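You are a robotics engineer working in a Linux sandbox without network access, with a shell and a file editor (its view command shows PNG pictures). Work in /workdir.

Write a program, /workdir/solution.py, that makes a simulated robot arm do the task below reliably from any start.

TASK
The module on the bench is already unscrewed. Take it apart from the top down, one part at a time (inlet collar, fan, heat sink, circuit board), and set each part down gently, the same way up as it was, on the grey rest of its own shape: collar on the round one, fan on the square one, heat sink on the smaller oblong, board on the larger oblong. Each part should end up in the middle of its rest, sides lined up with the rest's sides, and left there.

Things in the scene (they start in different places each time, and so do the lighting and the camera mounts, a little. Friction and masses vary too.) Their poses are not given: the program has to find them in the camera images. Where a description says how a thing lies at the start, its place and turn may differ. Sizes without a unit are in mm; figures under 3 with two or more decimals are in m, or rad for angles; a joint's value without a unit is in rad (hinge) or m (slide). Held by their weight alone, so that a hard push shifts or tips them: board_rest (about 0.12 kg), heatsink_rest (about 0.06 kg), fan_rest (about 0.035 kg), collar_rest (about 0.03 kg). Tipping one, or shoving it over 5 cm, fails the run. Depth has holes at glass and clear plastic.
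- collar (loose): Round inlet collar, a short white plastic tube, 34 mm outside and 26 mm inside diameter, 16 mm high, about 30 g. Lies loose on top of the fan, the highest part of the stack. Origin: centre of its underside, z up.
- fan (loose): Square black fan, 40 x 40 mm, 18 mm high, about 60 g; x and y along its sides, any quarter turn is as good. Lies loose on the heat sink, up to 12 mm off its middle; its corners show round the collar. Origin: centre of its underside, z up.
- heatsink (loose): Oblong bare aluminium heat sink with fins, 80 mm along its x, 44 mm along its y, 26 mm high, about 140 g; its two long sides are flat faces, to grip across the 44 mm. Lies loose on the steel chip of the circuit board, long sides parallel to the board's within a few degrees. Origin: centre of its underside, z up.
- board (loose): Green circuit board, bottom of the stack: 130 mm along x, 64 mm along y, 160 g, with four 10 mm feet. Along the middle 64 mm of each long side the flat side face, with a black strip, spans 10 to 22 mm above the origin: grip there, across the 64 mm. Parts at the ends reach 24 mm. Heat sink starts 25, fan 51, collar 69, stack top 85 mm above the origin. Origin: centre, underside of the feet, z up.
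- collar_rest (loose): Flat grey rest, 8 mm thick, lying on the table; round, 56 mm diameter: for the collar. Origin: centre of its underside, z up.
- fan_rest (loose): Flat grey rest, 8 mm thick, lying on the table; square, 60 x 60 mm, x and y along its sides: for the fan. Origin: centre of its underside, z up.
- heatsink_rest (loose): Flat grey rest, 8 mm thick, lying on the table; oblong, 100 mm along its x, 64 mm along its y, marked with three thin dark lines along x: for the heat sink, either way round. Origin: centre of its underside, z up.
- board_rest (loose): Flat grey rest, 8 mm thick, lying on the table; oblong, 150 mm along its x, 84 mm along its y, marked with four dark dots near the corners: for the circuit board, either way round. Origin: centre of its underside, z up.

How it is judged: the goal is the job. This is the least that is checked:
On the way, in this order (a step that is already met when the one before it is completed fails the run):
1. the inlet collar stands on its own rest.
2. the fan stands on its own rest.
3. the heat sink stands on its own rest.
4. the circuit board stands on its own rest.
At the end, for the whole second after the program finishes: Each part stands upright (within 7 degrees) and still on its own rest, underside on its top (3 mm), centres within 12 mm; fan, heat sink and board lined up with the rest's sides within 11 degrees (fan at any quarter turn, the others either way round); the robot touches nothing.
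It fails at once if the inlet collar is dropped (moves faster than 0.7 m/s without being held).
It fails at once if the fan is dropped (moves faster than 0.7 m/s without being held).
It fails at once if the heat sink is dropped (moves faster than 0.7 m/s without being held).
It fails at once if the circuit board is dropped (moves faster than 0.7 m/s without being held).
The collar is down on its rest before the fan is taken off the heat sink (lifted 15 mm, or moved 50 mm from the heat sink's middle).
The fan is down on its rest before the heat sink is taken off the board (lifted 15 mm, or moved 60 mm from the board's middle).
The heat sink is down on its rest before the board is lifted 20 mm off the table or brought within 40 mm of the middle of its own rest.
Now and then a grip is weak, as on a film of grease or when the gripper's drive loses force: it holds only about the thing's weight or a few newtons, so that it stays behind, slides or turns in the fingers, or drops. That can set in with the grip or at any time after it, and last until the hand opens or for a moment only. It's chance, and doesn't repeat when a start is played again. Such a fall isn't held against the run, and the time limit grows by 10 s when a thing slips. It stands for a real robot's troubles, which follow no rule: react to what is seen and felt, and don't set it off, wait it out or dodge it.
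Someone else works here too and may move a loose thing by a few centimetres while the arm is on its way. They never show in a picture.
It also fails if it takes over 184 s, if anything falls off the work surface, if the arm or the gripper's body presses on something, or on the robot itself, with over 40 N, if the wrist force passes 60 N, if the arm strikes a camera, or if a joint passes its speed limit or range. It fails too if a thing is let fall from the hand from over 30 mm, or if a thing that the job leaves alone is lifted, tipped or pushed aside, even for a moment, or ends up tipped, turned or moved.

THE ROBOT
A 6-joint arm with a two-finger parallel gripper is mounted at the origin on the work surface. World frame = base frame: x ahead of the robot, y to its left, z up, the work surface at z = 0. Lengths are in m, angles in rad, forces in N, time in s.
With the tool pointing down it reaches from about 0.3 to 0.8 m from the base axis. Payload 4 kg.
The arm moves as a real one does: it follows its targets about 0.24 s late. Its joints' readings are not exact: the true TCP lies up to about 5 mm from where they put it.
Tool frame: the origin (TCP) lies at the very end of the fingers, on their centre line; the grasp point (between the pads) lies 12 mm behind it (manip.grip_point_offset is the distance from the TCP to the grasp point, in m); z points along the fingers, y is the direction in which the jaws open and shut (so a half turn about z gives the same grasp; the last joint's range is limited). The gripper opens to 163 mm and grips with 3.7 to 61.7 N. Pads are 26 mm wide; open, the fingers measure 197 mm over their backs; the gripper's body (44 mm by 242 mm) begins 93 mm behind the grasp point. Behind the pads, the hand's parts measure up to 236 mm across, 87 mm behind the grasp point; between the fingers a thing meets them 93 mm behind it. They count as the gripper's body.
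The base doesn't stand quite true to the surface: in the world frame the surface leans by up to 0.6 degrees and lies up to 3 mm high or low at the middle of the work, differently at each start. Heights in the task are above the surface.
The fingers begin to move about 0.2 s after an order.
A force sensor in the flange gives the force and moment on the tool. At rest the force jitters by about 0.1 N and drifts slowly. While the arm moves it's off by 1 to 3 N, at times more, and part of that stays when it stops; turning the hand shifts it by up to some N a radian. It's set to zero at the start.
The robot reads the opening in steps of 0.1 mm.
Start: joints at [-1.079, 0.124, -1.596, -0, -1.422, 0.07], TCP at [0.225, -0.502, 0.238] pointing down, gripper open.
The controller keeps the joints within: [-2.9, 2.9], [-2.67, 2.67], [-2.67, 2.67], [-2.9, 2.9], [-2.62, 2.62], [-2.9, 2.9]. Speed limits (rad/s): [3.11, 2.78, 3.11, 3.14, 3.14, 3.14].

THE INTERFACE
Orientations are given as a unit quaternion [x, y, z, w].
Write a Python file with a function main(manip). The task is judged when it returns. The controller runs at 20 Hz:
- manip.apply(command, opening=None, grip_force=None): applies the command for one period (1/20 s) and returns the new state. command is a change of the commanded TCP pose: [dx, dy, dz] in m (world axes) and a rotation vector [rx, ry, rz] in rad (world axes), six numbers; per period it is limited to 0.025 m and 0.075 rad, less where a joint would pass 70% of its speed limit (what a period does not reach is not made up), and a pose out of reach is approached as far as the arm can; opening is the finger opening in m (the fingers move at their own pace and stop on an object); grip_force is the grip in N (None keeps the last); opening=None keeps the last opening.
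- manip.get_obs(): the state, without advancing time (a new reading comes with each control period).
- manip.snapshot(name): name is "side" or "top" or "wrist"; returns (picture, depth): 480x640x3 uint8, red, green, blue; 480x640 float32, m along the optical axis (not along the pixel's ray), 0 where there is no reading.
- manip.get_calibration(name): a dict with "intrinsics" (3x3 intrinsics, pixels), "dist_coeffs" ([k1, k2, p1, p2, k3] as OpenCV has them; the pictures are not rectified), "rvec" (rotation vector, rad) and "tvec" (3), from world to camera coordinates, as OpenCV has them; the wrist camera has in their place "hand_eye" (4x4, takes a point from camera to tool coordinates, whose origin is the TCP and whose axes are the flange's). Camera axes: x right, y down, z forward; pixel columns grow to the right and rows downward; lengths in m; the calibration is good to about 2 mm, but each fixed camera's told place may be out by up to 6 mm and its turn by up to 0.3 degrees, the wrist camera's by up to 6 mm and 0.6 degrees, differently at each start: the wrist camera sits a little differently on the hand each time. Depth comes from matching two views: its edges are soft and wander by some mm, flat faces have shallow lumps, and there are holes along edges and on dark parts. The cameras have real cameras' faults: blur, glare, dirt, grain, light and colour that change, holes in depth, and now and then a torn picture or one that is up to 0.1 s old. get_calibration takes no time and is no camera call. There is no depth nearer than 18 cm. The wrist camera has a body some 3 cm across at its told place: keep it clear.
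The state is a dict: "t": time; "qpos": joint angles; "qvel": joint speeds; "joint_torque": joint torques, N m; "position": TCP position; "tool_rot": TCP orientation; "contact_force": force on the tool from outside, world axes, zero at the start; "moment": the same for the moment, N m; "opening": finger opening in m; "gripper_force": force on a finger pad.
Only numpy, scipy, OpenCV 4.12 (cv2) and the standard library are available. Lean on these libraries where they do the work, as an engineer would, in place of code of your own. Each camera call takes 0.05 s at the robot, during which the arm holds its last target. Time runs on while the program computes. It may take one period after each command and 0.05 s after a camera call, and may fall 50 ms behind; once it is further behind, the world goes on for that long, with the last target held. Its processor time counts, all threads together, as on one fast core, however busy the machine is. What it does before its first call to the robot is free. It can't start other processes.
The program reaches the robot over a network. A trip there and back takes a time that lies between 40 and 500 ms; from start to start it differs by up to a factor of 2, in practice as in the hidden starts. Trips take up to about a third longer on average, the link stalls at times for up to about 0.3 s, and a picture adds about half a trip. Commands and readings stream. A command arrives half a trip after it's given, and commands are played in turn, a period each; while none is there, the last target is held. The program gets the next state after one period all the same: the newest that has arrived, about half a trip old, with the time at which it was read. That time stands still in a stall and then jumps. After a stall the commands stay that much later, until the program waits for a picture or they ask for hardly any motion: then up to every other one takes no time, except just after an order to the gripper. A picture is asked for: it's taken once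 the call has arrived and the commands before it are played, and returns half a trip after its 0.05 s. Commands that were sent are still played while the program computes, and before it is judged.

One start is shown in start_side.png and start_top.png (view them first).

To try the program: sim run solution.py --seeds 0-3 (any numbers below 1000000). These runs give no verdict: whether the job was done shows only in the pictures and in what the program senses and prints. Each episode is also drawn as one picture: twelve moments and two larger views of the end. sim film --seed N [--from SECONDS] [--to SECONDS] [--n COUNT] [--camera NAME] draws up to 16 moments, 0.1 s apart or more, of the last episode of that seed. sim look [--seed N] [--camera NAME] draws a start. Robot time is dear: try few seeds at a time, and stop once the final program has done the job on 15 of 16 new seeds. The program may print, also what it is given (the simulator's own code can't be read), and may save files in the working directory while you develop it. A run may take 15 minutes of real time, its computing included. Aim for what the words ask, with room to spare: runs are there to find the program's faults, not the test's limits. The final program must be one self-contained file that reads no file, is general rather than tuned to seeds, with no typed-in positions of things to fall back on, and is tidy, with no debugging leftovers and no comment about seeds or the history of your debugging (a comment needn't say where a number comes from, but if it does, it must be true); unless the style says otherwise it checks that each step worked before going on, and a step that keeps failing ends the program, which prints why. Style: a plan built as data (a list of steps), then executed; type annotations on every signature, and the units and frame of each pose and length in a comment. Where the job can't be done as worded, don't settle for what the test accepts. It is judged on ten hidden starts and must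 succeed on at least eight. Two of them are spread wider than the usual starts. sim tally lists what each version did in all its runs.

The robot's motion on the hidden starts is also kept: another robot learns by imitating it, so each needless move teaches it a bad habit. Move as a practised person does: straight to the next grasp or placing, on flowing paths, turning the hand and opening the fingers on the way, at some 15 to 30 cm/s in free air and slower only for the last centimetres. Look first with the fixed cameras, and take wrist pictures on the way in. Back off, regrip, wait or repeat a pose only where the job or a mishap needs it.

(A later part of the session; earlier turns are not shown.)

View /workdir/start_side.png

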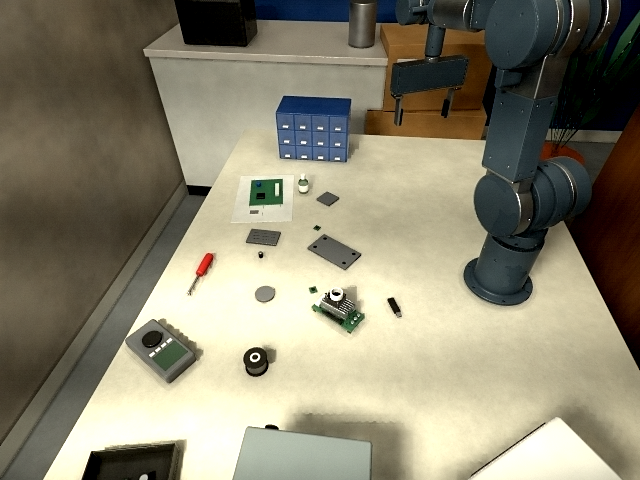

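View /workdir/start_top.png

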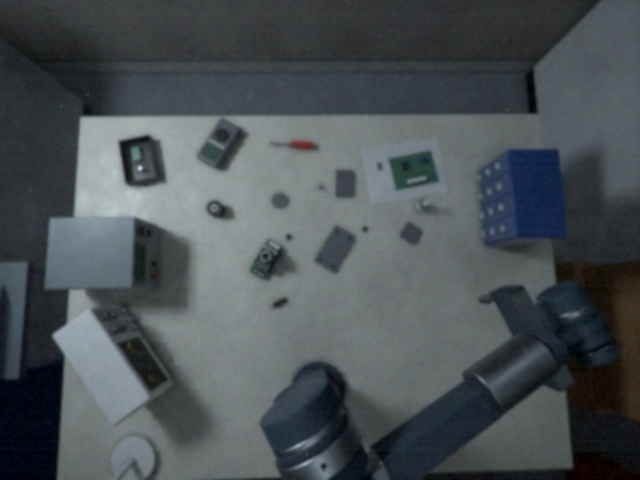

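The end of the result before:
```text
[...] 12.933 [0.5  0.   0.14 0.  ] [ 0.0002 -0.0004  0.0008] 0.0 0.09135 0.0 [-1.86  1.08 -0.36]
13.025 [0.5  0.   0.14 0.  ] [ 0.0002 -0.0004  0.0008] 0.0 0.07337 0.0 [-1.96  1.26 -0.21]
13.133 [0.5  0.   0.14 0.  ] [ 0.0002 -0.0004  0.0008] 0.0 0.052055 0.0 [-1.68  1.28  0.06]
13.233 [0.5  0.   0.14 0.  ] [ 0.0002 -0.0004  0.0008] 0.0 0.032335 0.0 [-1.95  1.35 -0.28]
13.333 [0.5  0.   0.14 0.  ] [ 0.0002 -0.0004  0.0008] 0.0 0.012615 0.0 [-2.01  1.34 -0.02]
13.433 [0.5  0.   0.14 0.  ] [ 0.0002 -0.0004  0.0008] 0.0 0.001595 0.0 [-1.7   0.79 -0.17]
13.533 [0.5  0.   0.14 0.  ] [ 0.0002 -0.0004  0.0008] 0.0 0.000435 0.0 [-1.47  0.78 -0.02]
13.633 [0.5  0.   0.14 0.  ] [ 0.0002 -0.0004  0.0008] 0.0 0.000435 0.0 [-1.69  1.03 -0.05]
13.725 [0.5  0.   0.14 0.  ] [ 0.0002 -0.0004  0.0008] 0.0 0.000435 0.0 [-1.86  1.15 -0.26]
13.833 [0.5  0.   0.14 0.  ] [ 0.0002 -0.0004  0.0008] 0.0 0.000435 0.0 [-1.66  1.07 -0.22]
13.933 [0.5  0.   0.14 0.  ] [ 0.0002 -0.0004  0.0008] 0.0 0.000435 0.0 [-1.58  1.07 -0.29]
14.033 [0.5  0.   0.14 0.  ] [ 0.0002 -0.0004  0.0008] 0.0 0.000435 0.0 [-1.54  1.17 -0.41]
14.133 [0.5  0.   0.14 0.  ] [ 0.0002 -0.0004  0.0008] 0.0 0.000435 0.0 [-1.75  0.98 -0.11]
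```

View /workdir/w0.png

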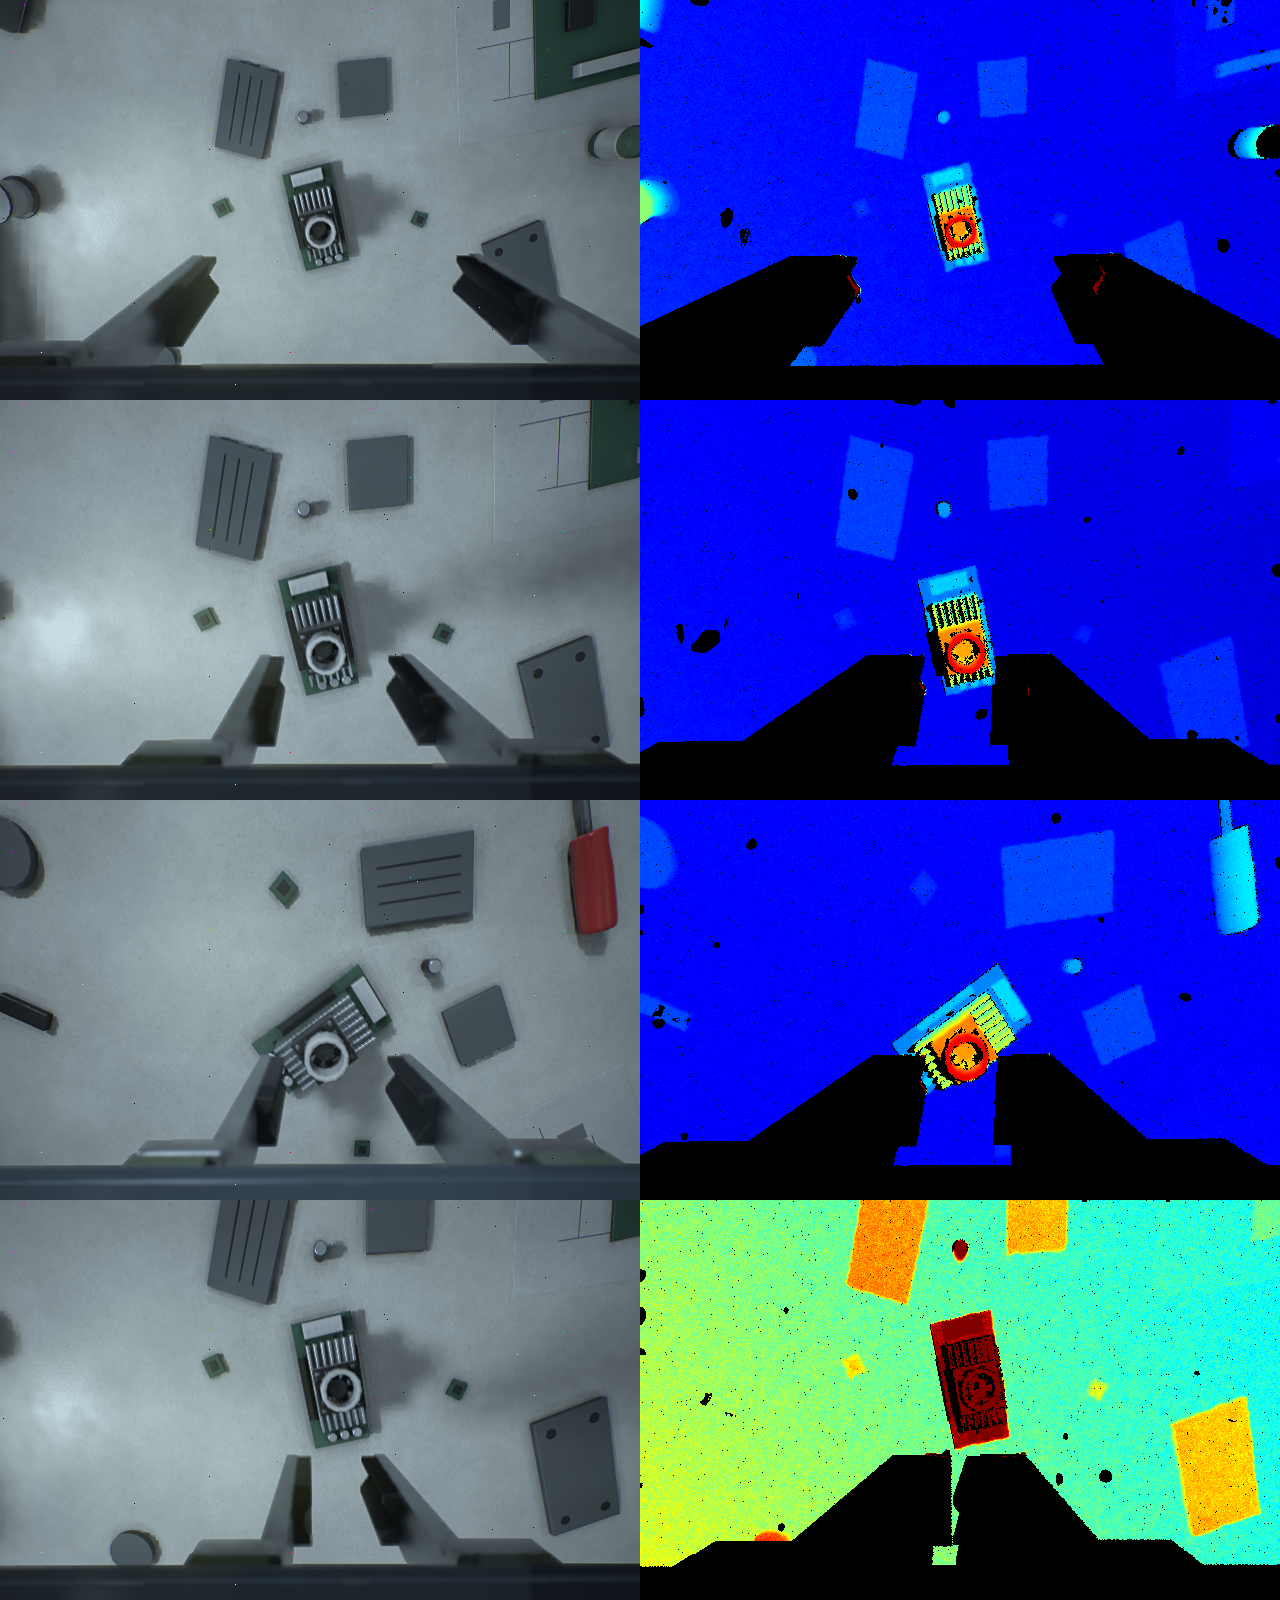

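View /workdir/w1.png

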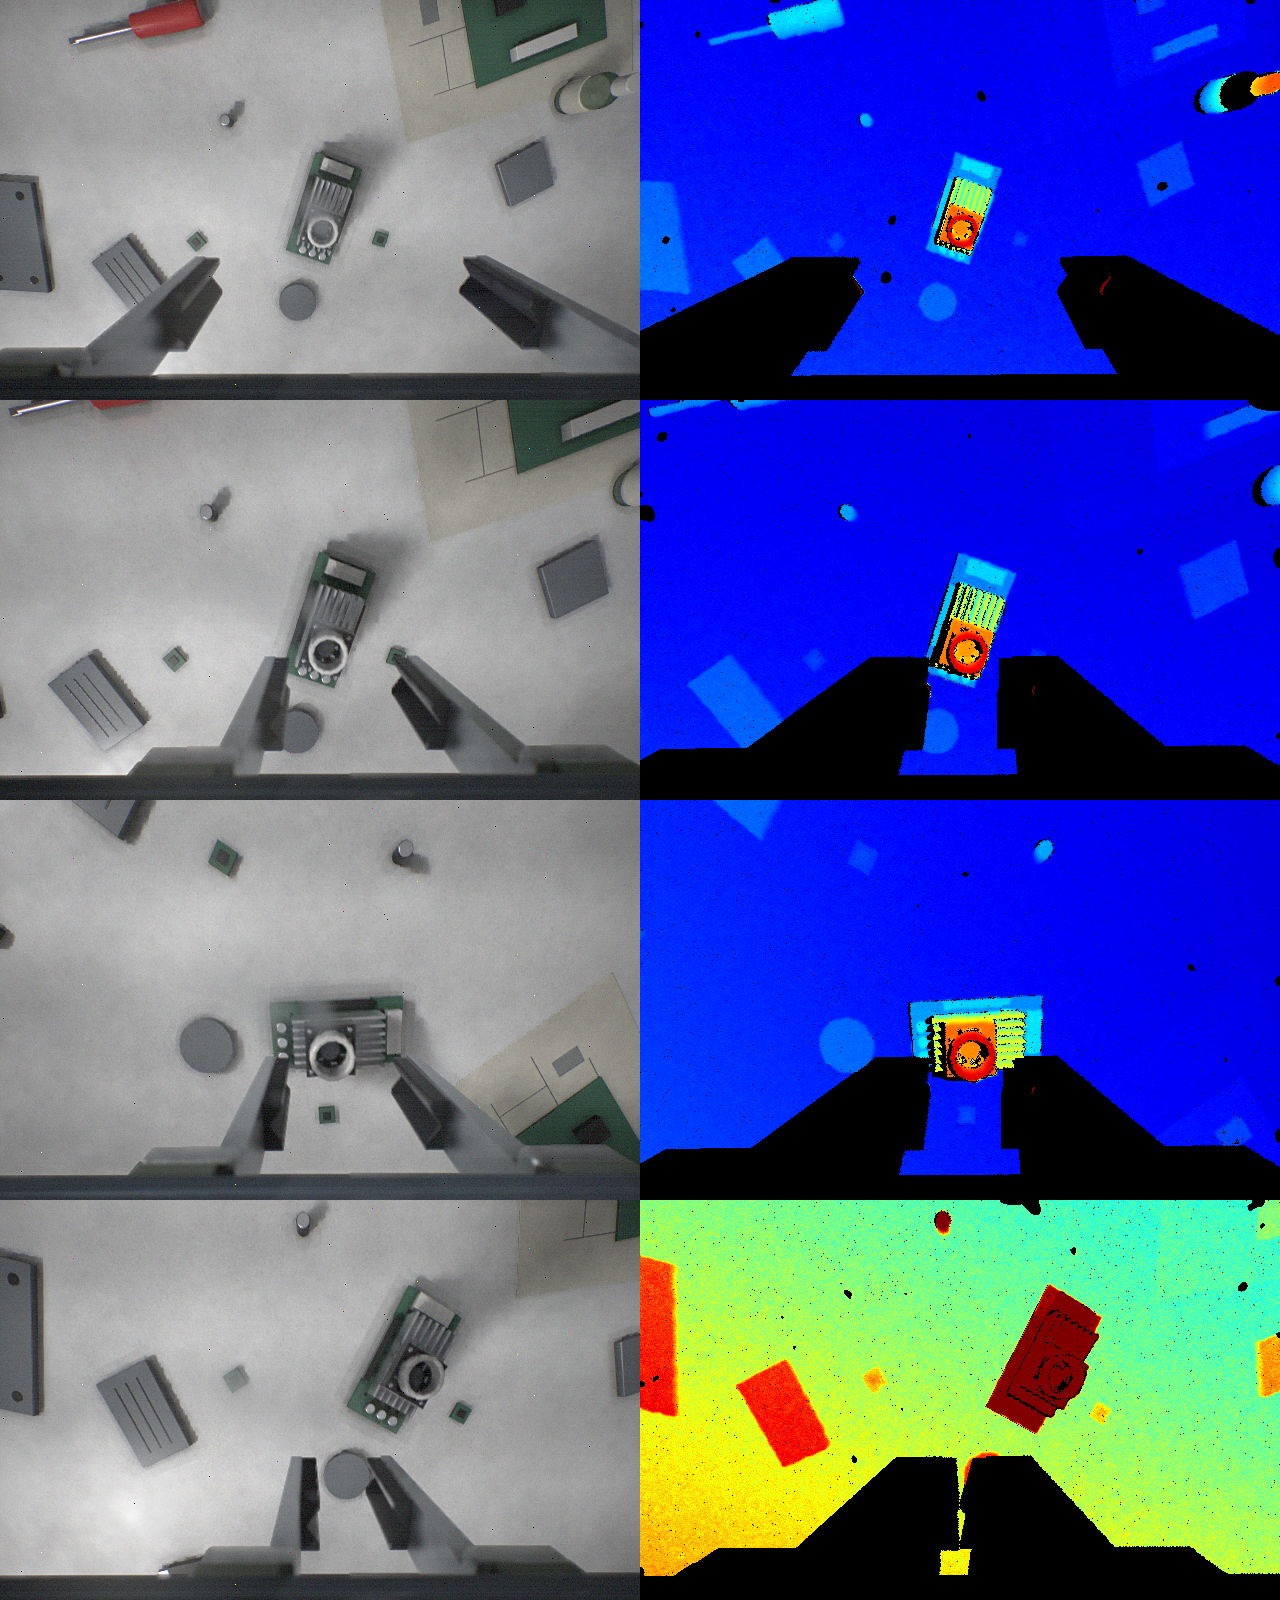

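```bash
cd /workdir; cat > f1.py <<'E'
import pickle,glob,cv2,numpy as np
from scipy.spatial.transform import Rotation as Ro
np.set_printoptions(precision=4,suppress=True,linewidth=200)
ims=[pickle.load(open(f,'rb'))['wrist'] for f in sorted(glob.glob('data/p*.pkl'))]
for f in sorted(glob.glob('data/m*.pkl')):
    log,shots=pickle.load(open(f,'rb')); ims.append((shots[0][1],shots[0][3]))
    for n,(img,dep),o,c in shots:
        if n!='wrist':continue
        v,u=np.mgrid[:480,:640];K=c['intrinsics']
        pc=np.dstack([(u-K[0,2])/K[0,0]*dep,(v-K[1,2])/K[1,1]*dep,dep]); E=c['hand_eye']
        P=((pc@E[:3,:3].T+E[:3,3])@Ro.from_quat(o['tool_rot']).as_matrix().T+o['position'])[dep>0]
        Q=P[np.abs(P[:,2])<0.03][::5]; A=np.c_[Q[:,:2]-o['position'][:2],np.ones(len(Q))]; k=np.ones(len(Q),bool)
        for t in (.01,.005,.003,.002,.002):
            co=np.linalg.lstsq(A[k],Q[k,2],rcond=None)[0]; k=np.abs(A@co-Q[:,2])<t
        h=P[:,2]-(P[:,:2]-o['position'][:2])@co[:2]-co[2]
        hh=np.histogram(h[(np.linalg.norm(P[:,:2]-[.555,-.04],axis=1)<.14)]*1000,np.arange(4,92,2))[0]
        print(o['position'],co,(A@co-Q[:,2])[k].std().round(4)); 
        if o['position'][2]<.135: print(dict(zip(range(5,92,2),hh.tolist())))
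out=[]
for (img,dep),c in ims:
    K=c['intrinsics'];Ei=np.linalg.inv(c['hand_eye'])
    big=cv2.resize(cv2.normalize(img,None,0,255,cv2.NORM_MINMAX)[...,::-1],None,fx=4,fy=4,interpolation=cv2.INTER_CUBIC)
    for s in(-1,1):
      for p in [(.013,0,0),(-.013,0,0),(-.013,0,-.045),(.013,.017,0),(.013,0,-.045)]:
        q=Ei[:3,:3]@[p[0],s*(p[1]+.0816),p[2]]+Ei[:3,3]; uv=(K@q)[:2]/q[2]
        cv2.circle(big,tuple(np.rint(uv*4+1.5).astype(int)),3,(0,0,255),-1)
    out.append(np.hstack([big[240*4:385*4,130*4:240*4],big[240*4:385*4,440*4:560*4]]))
cv2.imwrite('w.png',np.vstack([np.hstack(out[i:i+2]) for i in (0,2,6)]))
E
python3 f1.py
```

View /workdir/w.png

```text
[ 0.225  -0.5013  0.2379] [-0.0005  0.0154 -0.0013] 0.0009
[ 0.5494 -0.0163  0.2008] [-0.004   0.0065  0.0032] 0.0008
[ 0.5519 -0.0129  0.2011] [-0.0033  0.0064  0.0041] 0.0008
[ 0.5518 -0.0125  0.1424] [-0.0121  0.0059 -0.0227] 0.0008
[ 0.553  -0.0124  0.1329] [-0.0026  0.0064  0.0025] 0.0008
{5: 340, 7: 1015, 9: 529, 11: 83, 13: 233, 15: 709, 17: 254, 19: 195, 21: 259, 23: 492, 25: 230, 27: 25, 29: 29, 31: 56, 33: 62, 35: 27, 37: 42, 39: 31, 41: 32, 43: 39, 45: 39, 47: 71, 49: 171, 51: 177, 53: 35, 55: 39, 57: 33, 59: 39, 61: 62, 63: 98, 65: 185, 67: 189, 69: 290, 71: 53, 73: 42, 75: 51, 77: 48, 79: 78, 81: 66, 83: 168, 85: 260, 87: 1, 89: 0}
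[ 0.5521 -0.0124  0.1062] [0.     0.0011 0.0027] 0.0007
{5: 213, 7: 1038, 9: 570, 11: 68, 13: 292, 15: 1169, 17: 366, 19: 270, 21: 402, 23: 576, 25: 238, 27: 21, 29: 22, 31: 30, 33: 36, 35: 41, 37: 97, 39: 110, 41: 183, 43: 206, 45: 204, 47: 239, 49: 429, 51: 330, 53: 49, 55: 44, 57: 29, 59: 65, 61: 81, 63: 94, 65: 221, 67: 299, 69: 392, 71: 44, 73: 55, 75: 58, 77: 76, 79: 70, 81: 103, 83: 261, 85: 298, 87: 4, 89: 0}
[ 0.5522 -0.0124  0.1059] [0.0005 0.0011 0.0037] 0.0007
{5: 295, 7: 1090, 9: 620, 11: 94, 13: 283, 15: 1178, 17: 369, 19: 248, 21: 447, 23: 534, 25: 247, 27: 16, 29: 20, 31: 31, 33: 39, 35: 53, 37: 76, 39: 108, 41: 178, 43: 225, 45: 221, 47: 258, 49: 441, 51: 335, 53: 57, 55: 36, 57: 34, 59: 57, 61: 106, 63: 122, 65: 212, 67: 260, 69: 410, 71: 57, 73: 57, 75: 70, 77: 64, 79: 73, 81: 107, 83: 212, 85: 347, 87: 5, 89: 0}
[ 0.502  -0.0006  0.1389] [-0.0033  0.006   0.0065] 0.0008
[ 0.5005 -0.0005  0.1405] [-0.004   0.0063  0.0044] 0.0008
[ 0.225  -0.5013  0.2377] [-0.0063  0.0088  0.0068] 0.0008
[ 0.5584 -0.0818  0.2008] [-0.0118  0.0057  0.0043] 0.0008
[ 0.5611 -0.0788  0.201 ] [-0.0118  0.0057  0.005 ] 0.0008
[ 0.5606 -0.0784  0.1408] [-0.0202  0.0064 -0.0231] 0.0008
[ 0.5618 -0.0785  0.1323] [-0.0118  0.0058  0.0036] 0.0008
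{5: 235, 7: 597, 9: 691, 11: 60, 13: 178, 15: 793, 17: 271, 19: 119, 21: 279, 23: 559, 25: 272, 27: 22, 29: 10, 31: 17, 33: 66, 35: 72, 37: 98, 39: 121, 41: 86, 43: 85, 45: 109, 47: 135, 49: 283, 51: 233, 53: 25, 55: 23, 57: 24, 59: 34, 61: 64, 63: 109, 65: 158, 67: 201, 69: 362, 71: 87, 73: 29, 75: 47, 77: 58, 79: 50, 81: 69, 83: 122, 85: 322, 87: 32, 89: 0}
[ 0.5611 -0.0784  0.1062] [-0.0155 -0.0014  0.0044] 0.0008
{5: 354, 7: 1138, 9: 894, 11: 40, 13: 203, 15: 1116, 17: 327, 19: 177, 21: 446, 23: 600, 25: 332, 27: 21, 29: 27, 31: 34, 33: 37, 35: 50, 37: 61, 39: 123, 41: 158, 43: 226, 45: 233, 47: 253, 49: 416, 51: 450, 53: 64, 55: 40, 57: 37, 59: 50, 61: 72, 63: 119, 65: 233, 67: 212, 69: 402, 71: 78, 73: 59, 75: 68, 77: 67, 79: 82, 81: 91, 83: 169, 85: 440, 87: 19, 89: 0}
[ 0.5612 -0.0784  0.1059] [-0.0153 -0.0006  0.0053] 0.0007
{5: 372, 7: 1167, 9: 1136, 11: 41, 13: 159, 15: 1087, 17: 297, 19: 206, 21: 429, 23: 595, 25: 366, 27: 30, 29: 26, 31: 21, 33: 43, 35: 43, 37: 55, 39: 85, 41: 170, 43: 243, 45: 208, 47: 265, 49: 418, 51: 439, 53: 70, 55: 35, 57: 43, 59: 40, 61: 72, 63: 107, 65: 216, 67: 245, 69: 428, 71: 86, 73: 69, 75: 75, 77: 77, 79: 72, 81: 87, 83: 161, 85: 450, 87: 17, 89: 0}
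[ 0.5024 -0.002   0.1389] [-0.0129  0.0062  0.0086] 0.0008
[ 0.5004 -0.0006  0.1405] [-0.0129  0.0054  0.0066] 0.0008
```

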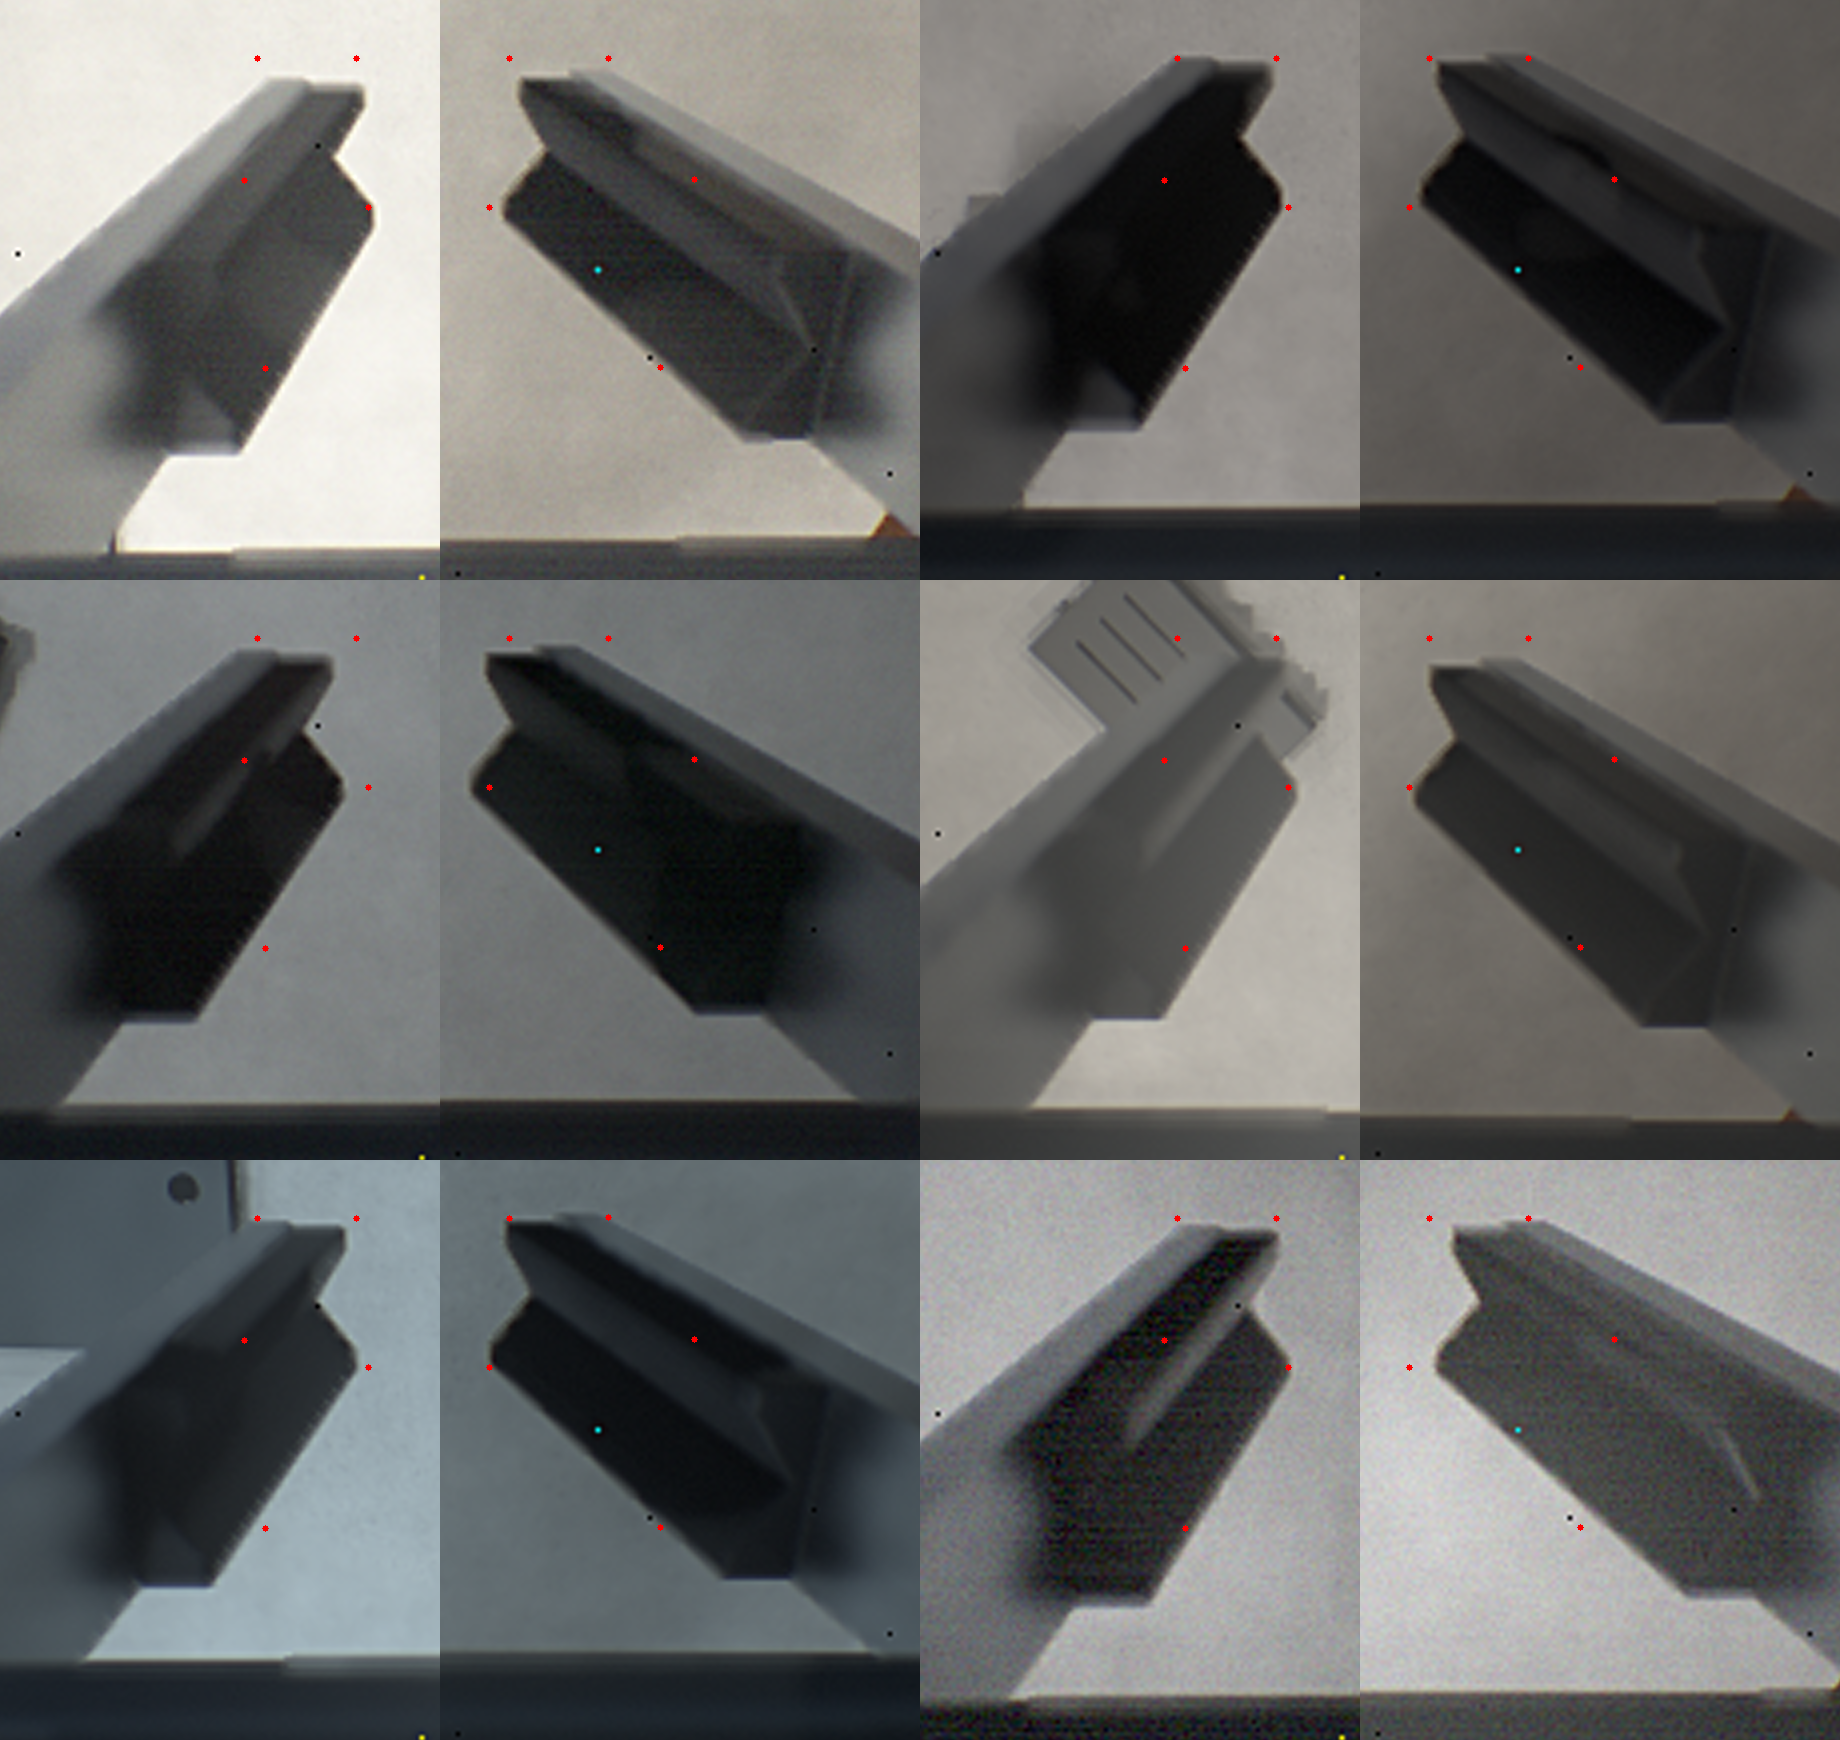

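```bash
cd /workdir; cat > f2.py <<'E'
import pickle,glob,cv2,numpy as np
from scipy.spatial.transform import Rotation as Ro
from scipy.optimize import minimize,least_squares
np.set_printoptions(precision=2,suppress=True,linewidth=200)
ims=[pickle.load(open(f,'rb'))['wrist'] for f in sorted(glob.glob('data/p*.pkl'))]
for f in sorted(glob.glob('data/m*.pkl')):
    log,shots=pickle.load(open(f,'rb')); ims.append((shots[0][1],shots[0][3]))
K=ims[0][1]['intrinsics'];E=ims[0][1]['hand_eye']
def proj(P,E):
    q=(P-E[:3,3])@E[:3,:3]; return (q@K.T)[:,:2]/q[:,2:]
G=[]
for (img,d),c in ims:
    g=cv2.GaussianBlur(cv2.medianBlur(img,3).astype(np.float32).mean(2),(0,0),1.0)
    G.append(np.dstack([cv2.Sobel(g,-1,1,0),cv2.Sobel(g,-1,0,1)]))
from scipy.ndimage import map_coordinates as mc
def outline(p,s):
    w,a,g=p
    V=np.array([(w,8,0),(w,0,0),(a,0,0),(0,g,0),(-a,0,0),(-w,0,0),(-w,0,-15)])/1000; V[:,1]=s*(V[:,1]+.08163)
    uv=proj(V,E); P=[];N=[]
    for i,n in enumerate([8,3,10,10,3,10]):
        t=(np.arange(n)+.5)/n; d=uv[i+1]-uv[i]; P.append(uv[i]+t[:,None]*d); N.append(np.tile(-s*np.array([d[1],-d[0]])/np.linalg.norm(d),(n,1)))
    return np.vstack(P),np.vstack(N),uv[3]
def fit(g,p,s):
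    P,N,c=outline(p,s)
    def sc(sh):
        q=P[None]+sh[:,None]; r=sum(mc(g[...,k],[q[...,1],q[...,0]],order=1)*N[:,k] for k in (0,1)); return r.mean(1)
    sh=np.mgrid[-14:15,-14:15].reshape(2,-1).T*1.; b=sh[sc(sh).argmax()]
    sh=b+np.mgrid[-8:9,-8:9].reshape(2,-1).T/8; r=sc(sh); return sh[r.argmax()],r.max(),c
base=np.array([[fit(g,(12,10,5),s)[1] for s in(-1,1)] for g in G]); print(base)
r=minimize(lambda p:-np.mean(np.array([[fit(g,p,s)[1] for s in(-1,1)] for g in G])/base),[12,10,5],method='Nelder-Mead',options=dict(maxfev=70)); print(r.x,r.fun)
T=[]
for g in G:
    F=[fit(g,r.x,s) for s in(-1,1)]; uv=np.array([f[0]+f[2] for f in F]); P=np.array([[0,s*(.08163+r.x[2]/1000),0] for s in(-1,1)])
    def res(x):
        D=np.eye(4);D[:3,3]=x[:3]/1000;D[:3,:3]=Ro.from_rotvec([0,0,np.radians(x[3])]).as_matrix(); return (proj(P,D@E)-uv).ravel()
    x=least_squares(res,np.zeros(4)).x;T.append(x); print(F[0][0],F[1][0],x)
print(np.mean(T,0),np.std(T,0))
E
python3 f2.py
```

```text
[[326.32 245.91]
 [225.27 156.91]
 [180.72 169.07]
 [ 97.06 172.21]
 [216.05 187.96]
 [363.15 251.84]
 [221.9  168.42]
 [184.48 237.85]]
[12.25  8.84  5.68] -1.0310282039343792
[1.25 6.  ] [3.38 3.88] [ 2.5  -1.32  2.22  0.49]
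[-1.88  0.88] [ 2.88 -0.12] [-1.13  0.07  3.28  0.22]
[-6.5   3.75] [-4.88  2.88] [1.59 4.11 1.65 0.2 ]
[2.   4.38] [1.   5.88] [ 3.52 -1.21  0.16 -0.35]
[ 2.25 -8.88] [ 2.   -7.75] [-5.19 -1.53 -1.49 -0.26]
[ 1.38 -4.38] [-2.12 -6.12] [-2.3   0.03 -3.35  0.4 ]
[-3.25  1.25] [ 0.   -0.12] [-0.59  1.43  2.3   0.31]
[-0.12  2.75] [6.62 1.88] [-0.49 -1.64  4.91  0.2 ]
[-0.26 -0.01  1.21  0.15] [2.61 1.84 2.49 0.28]
```

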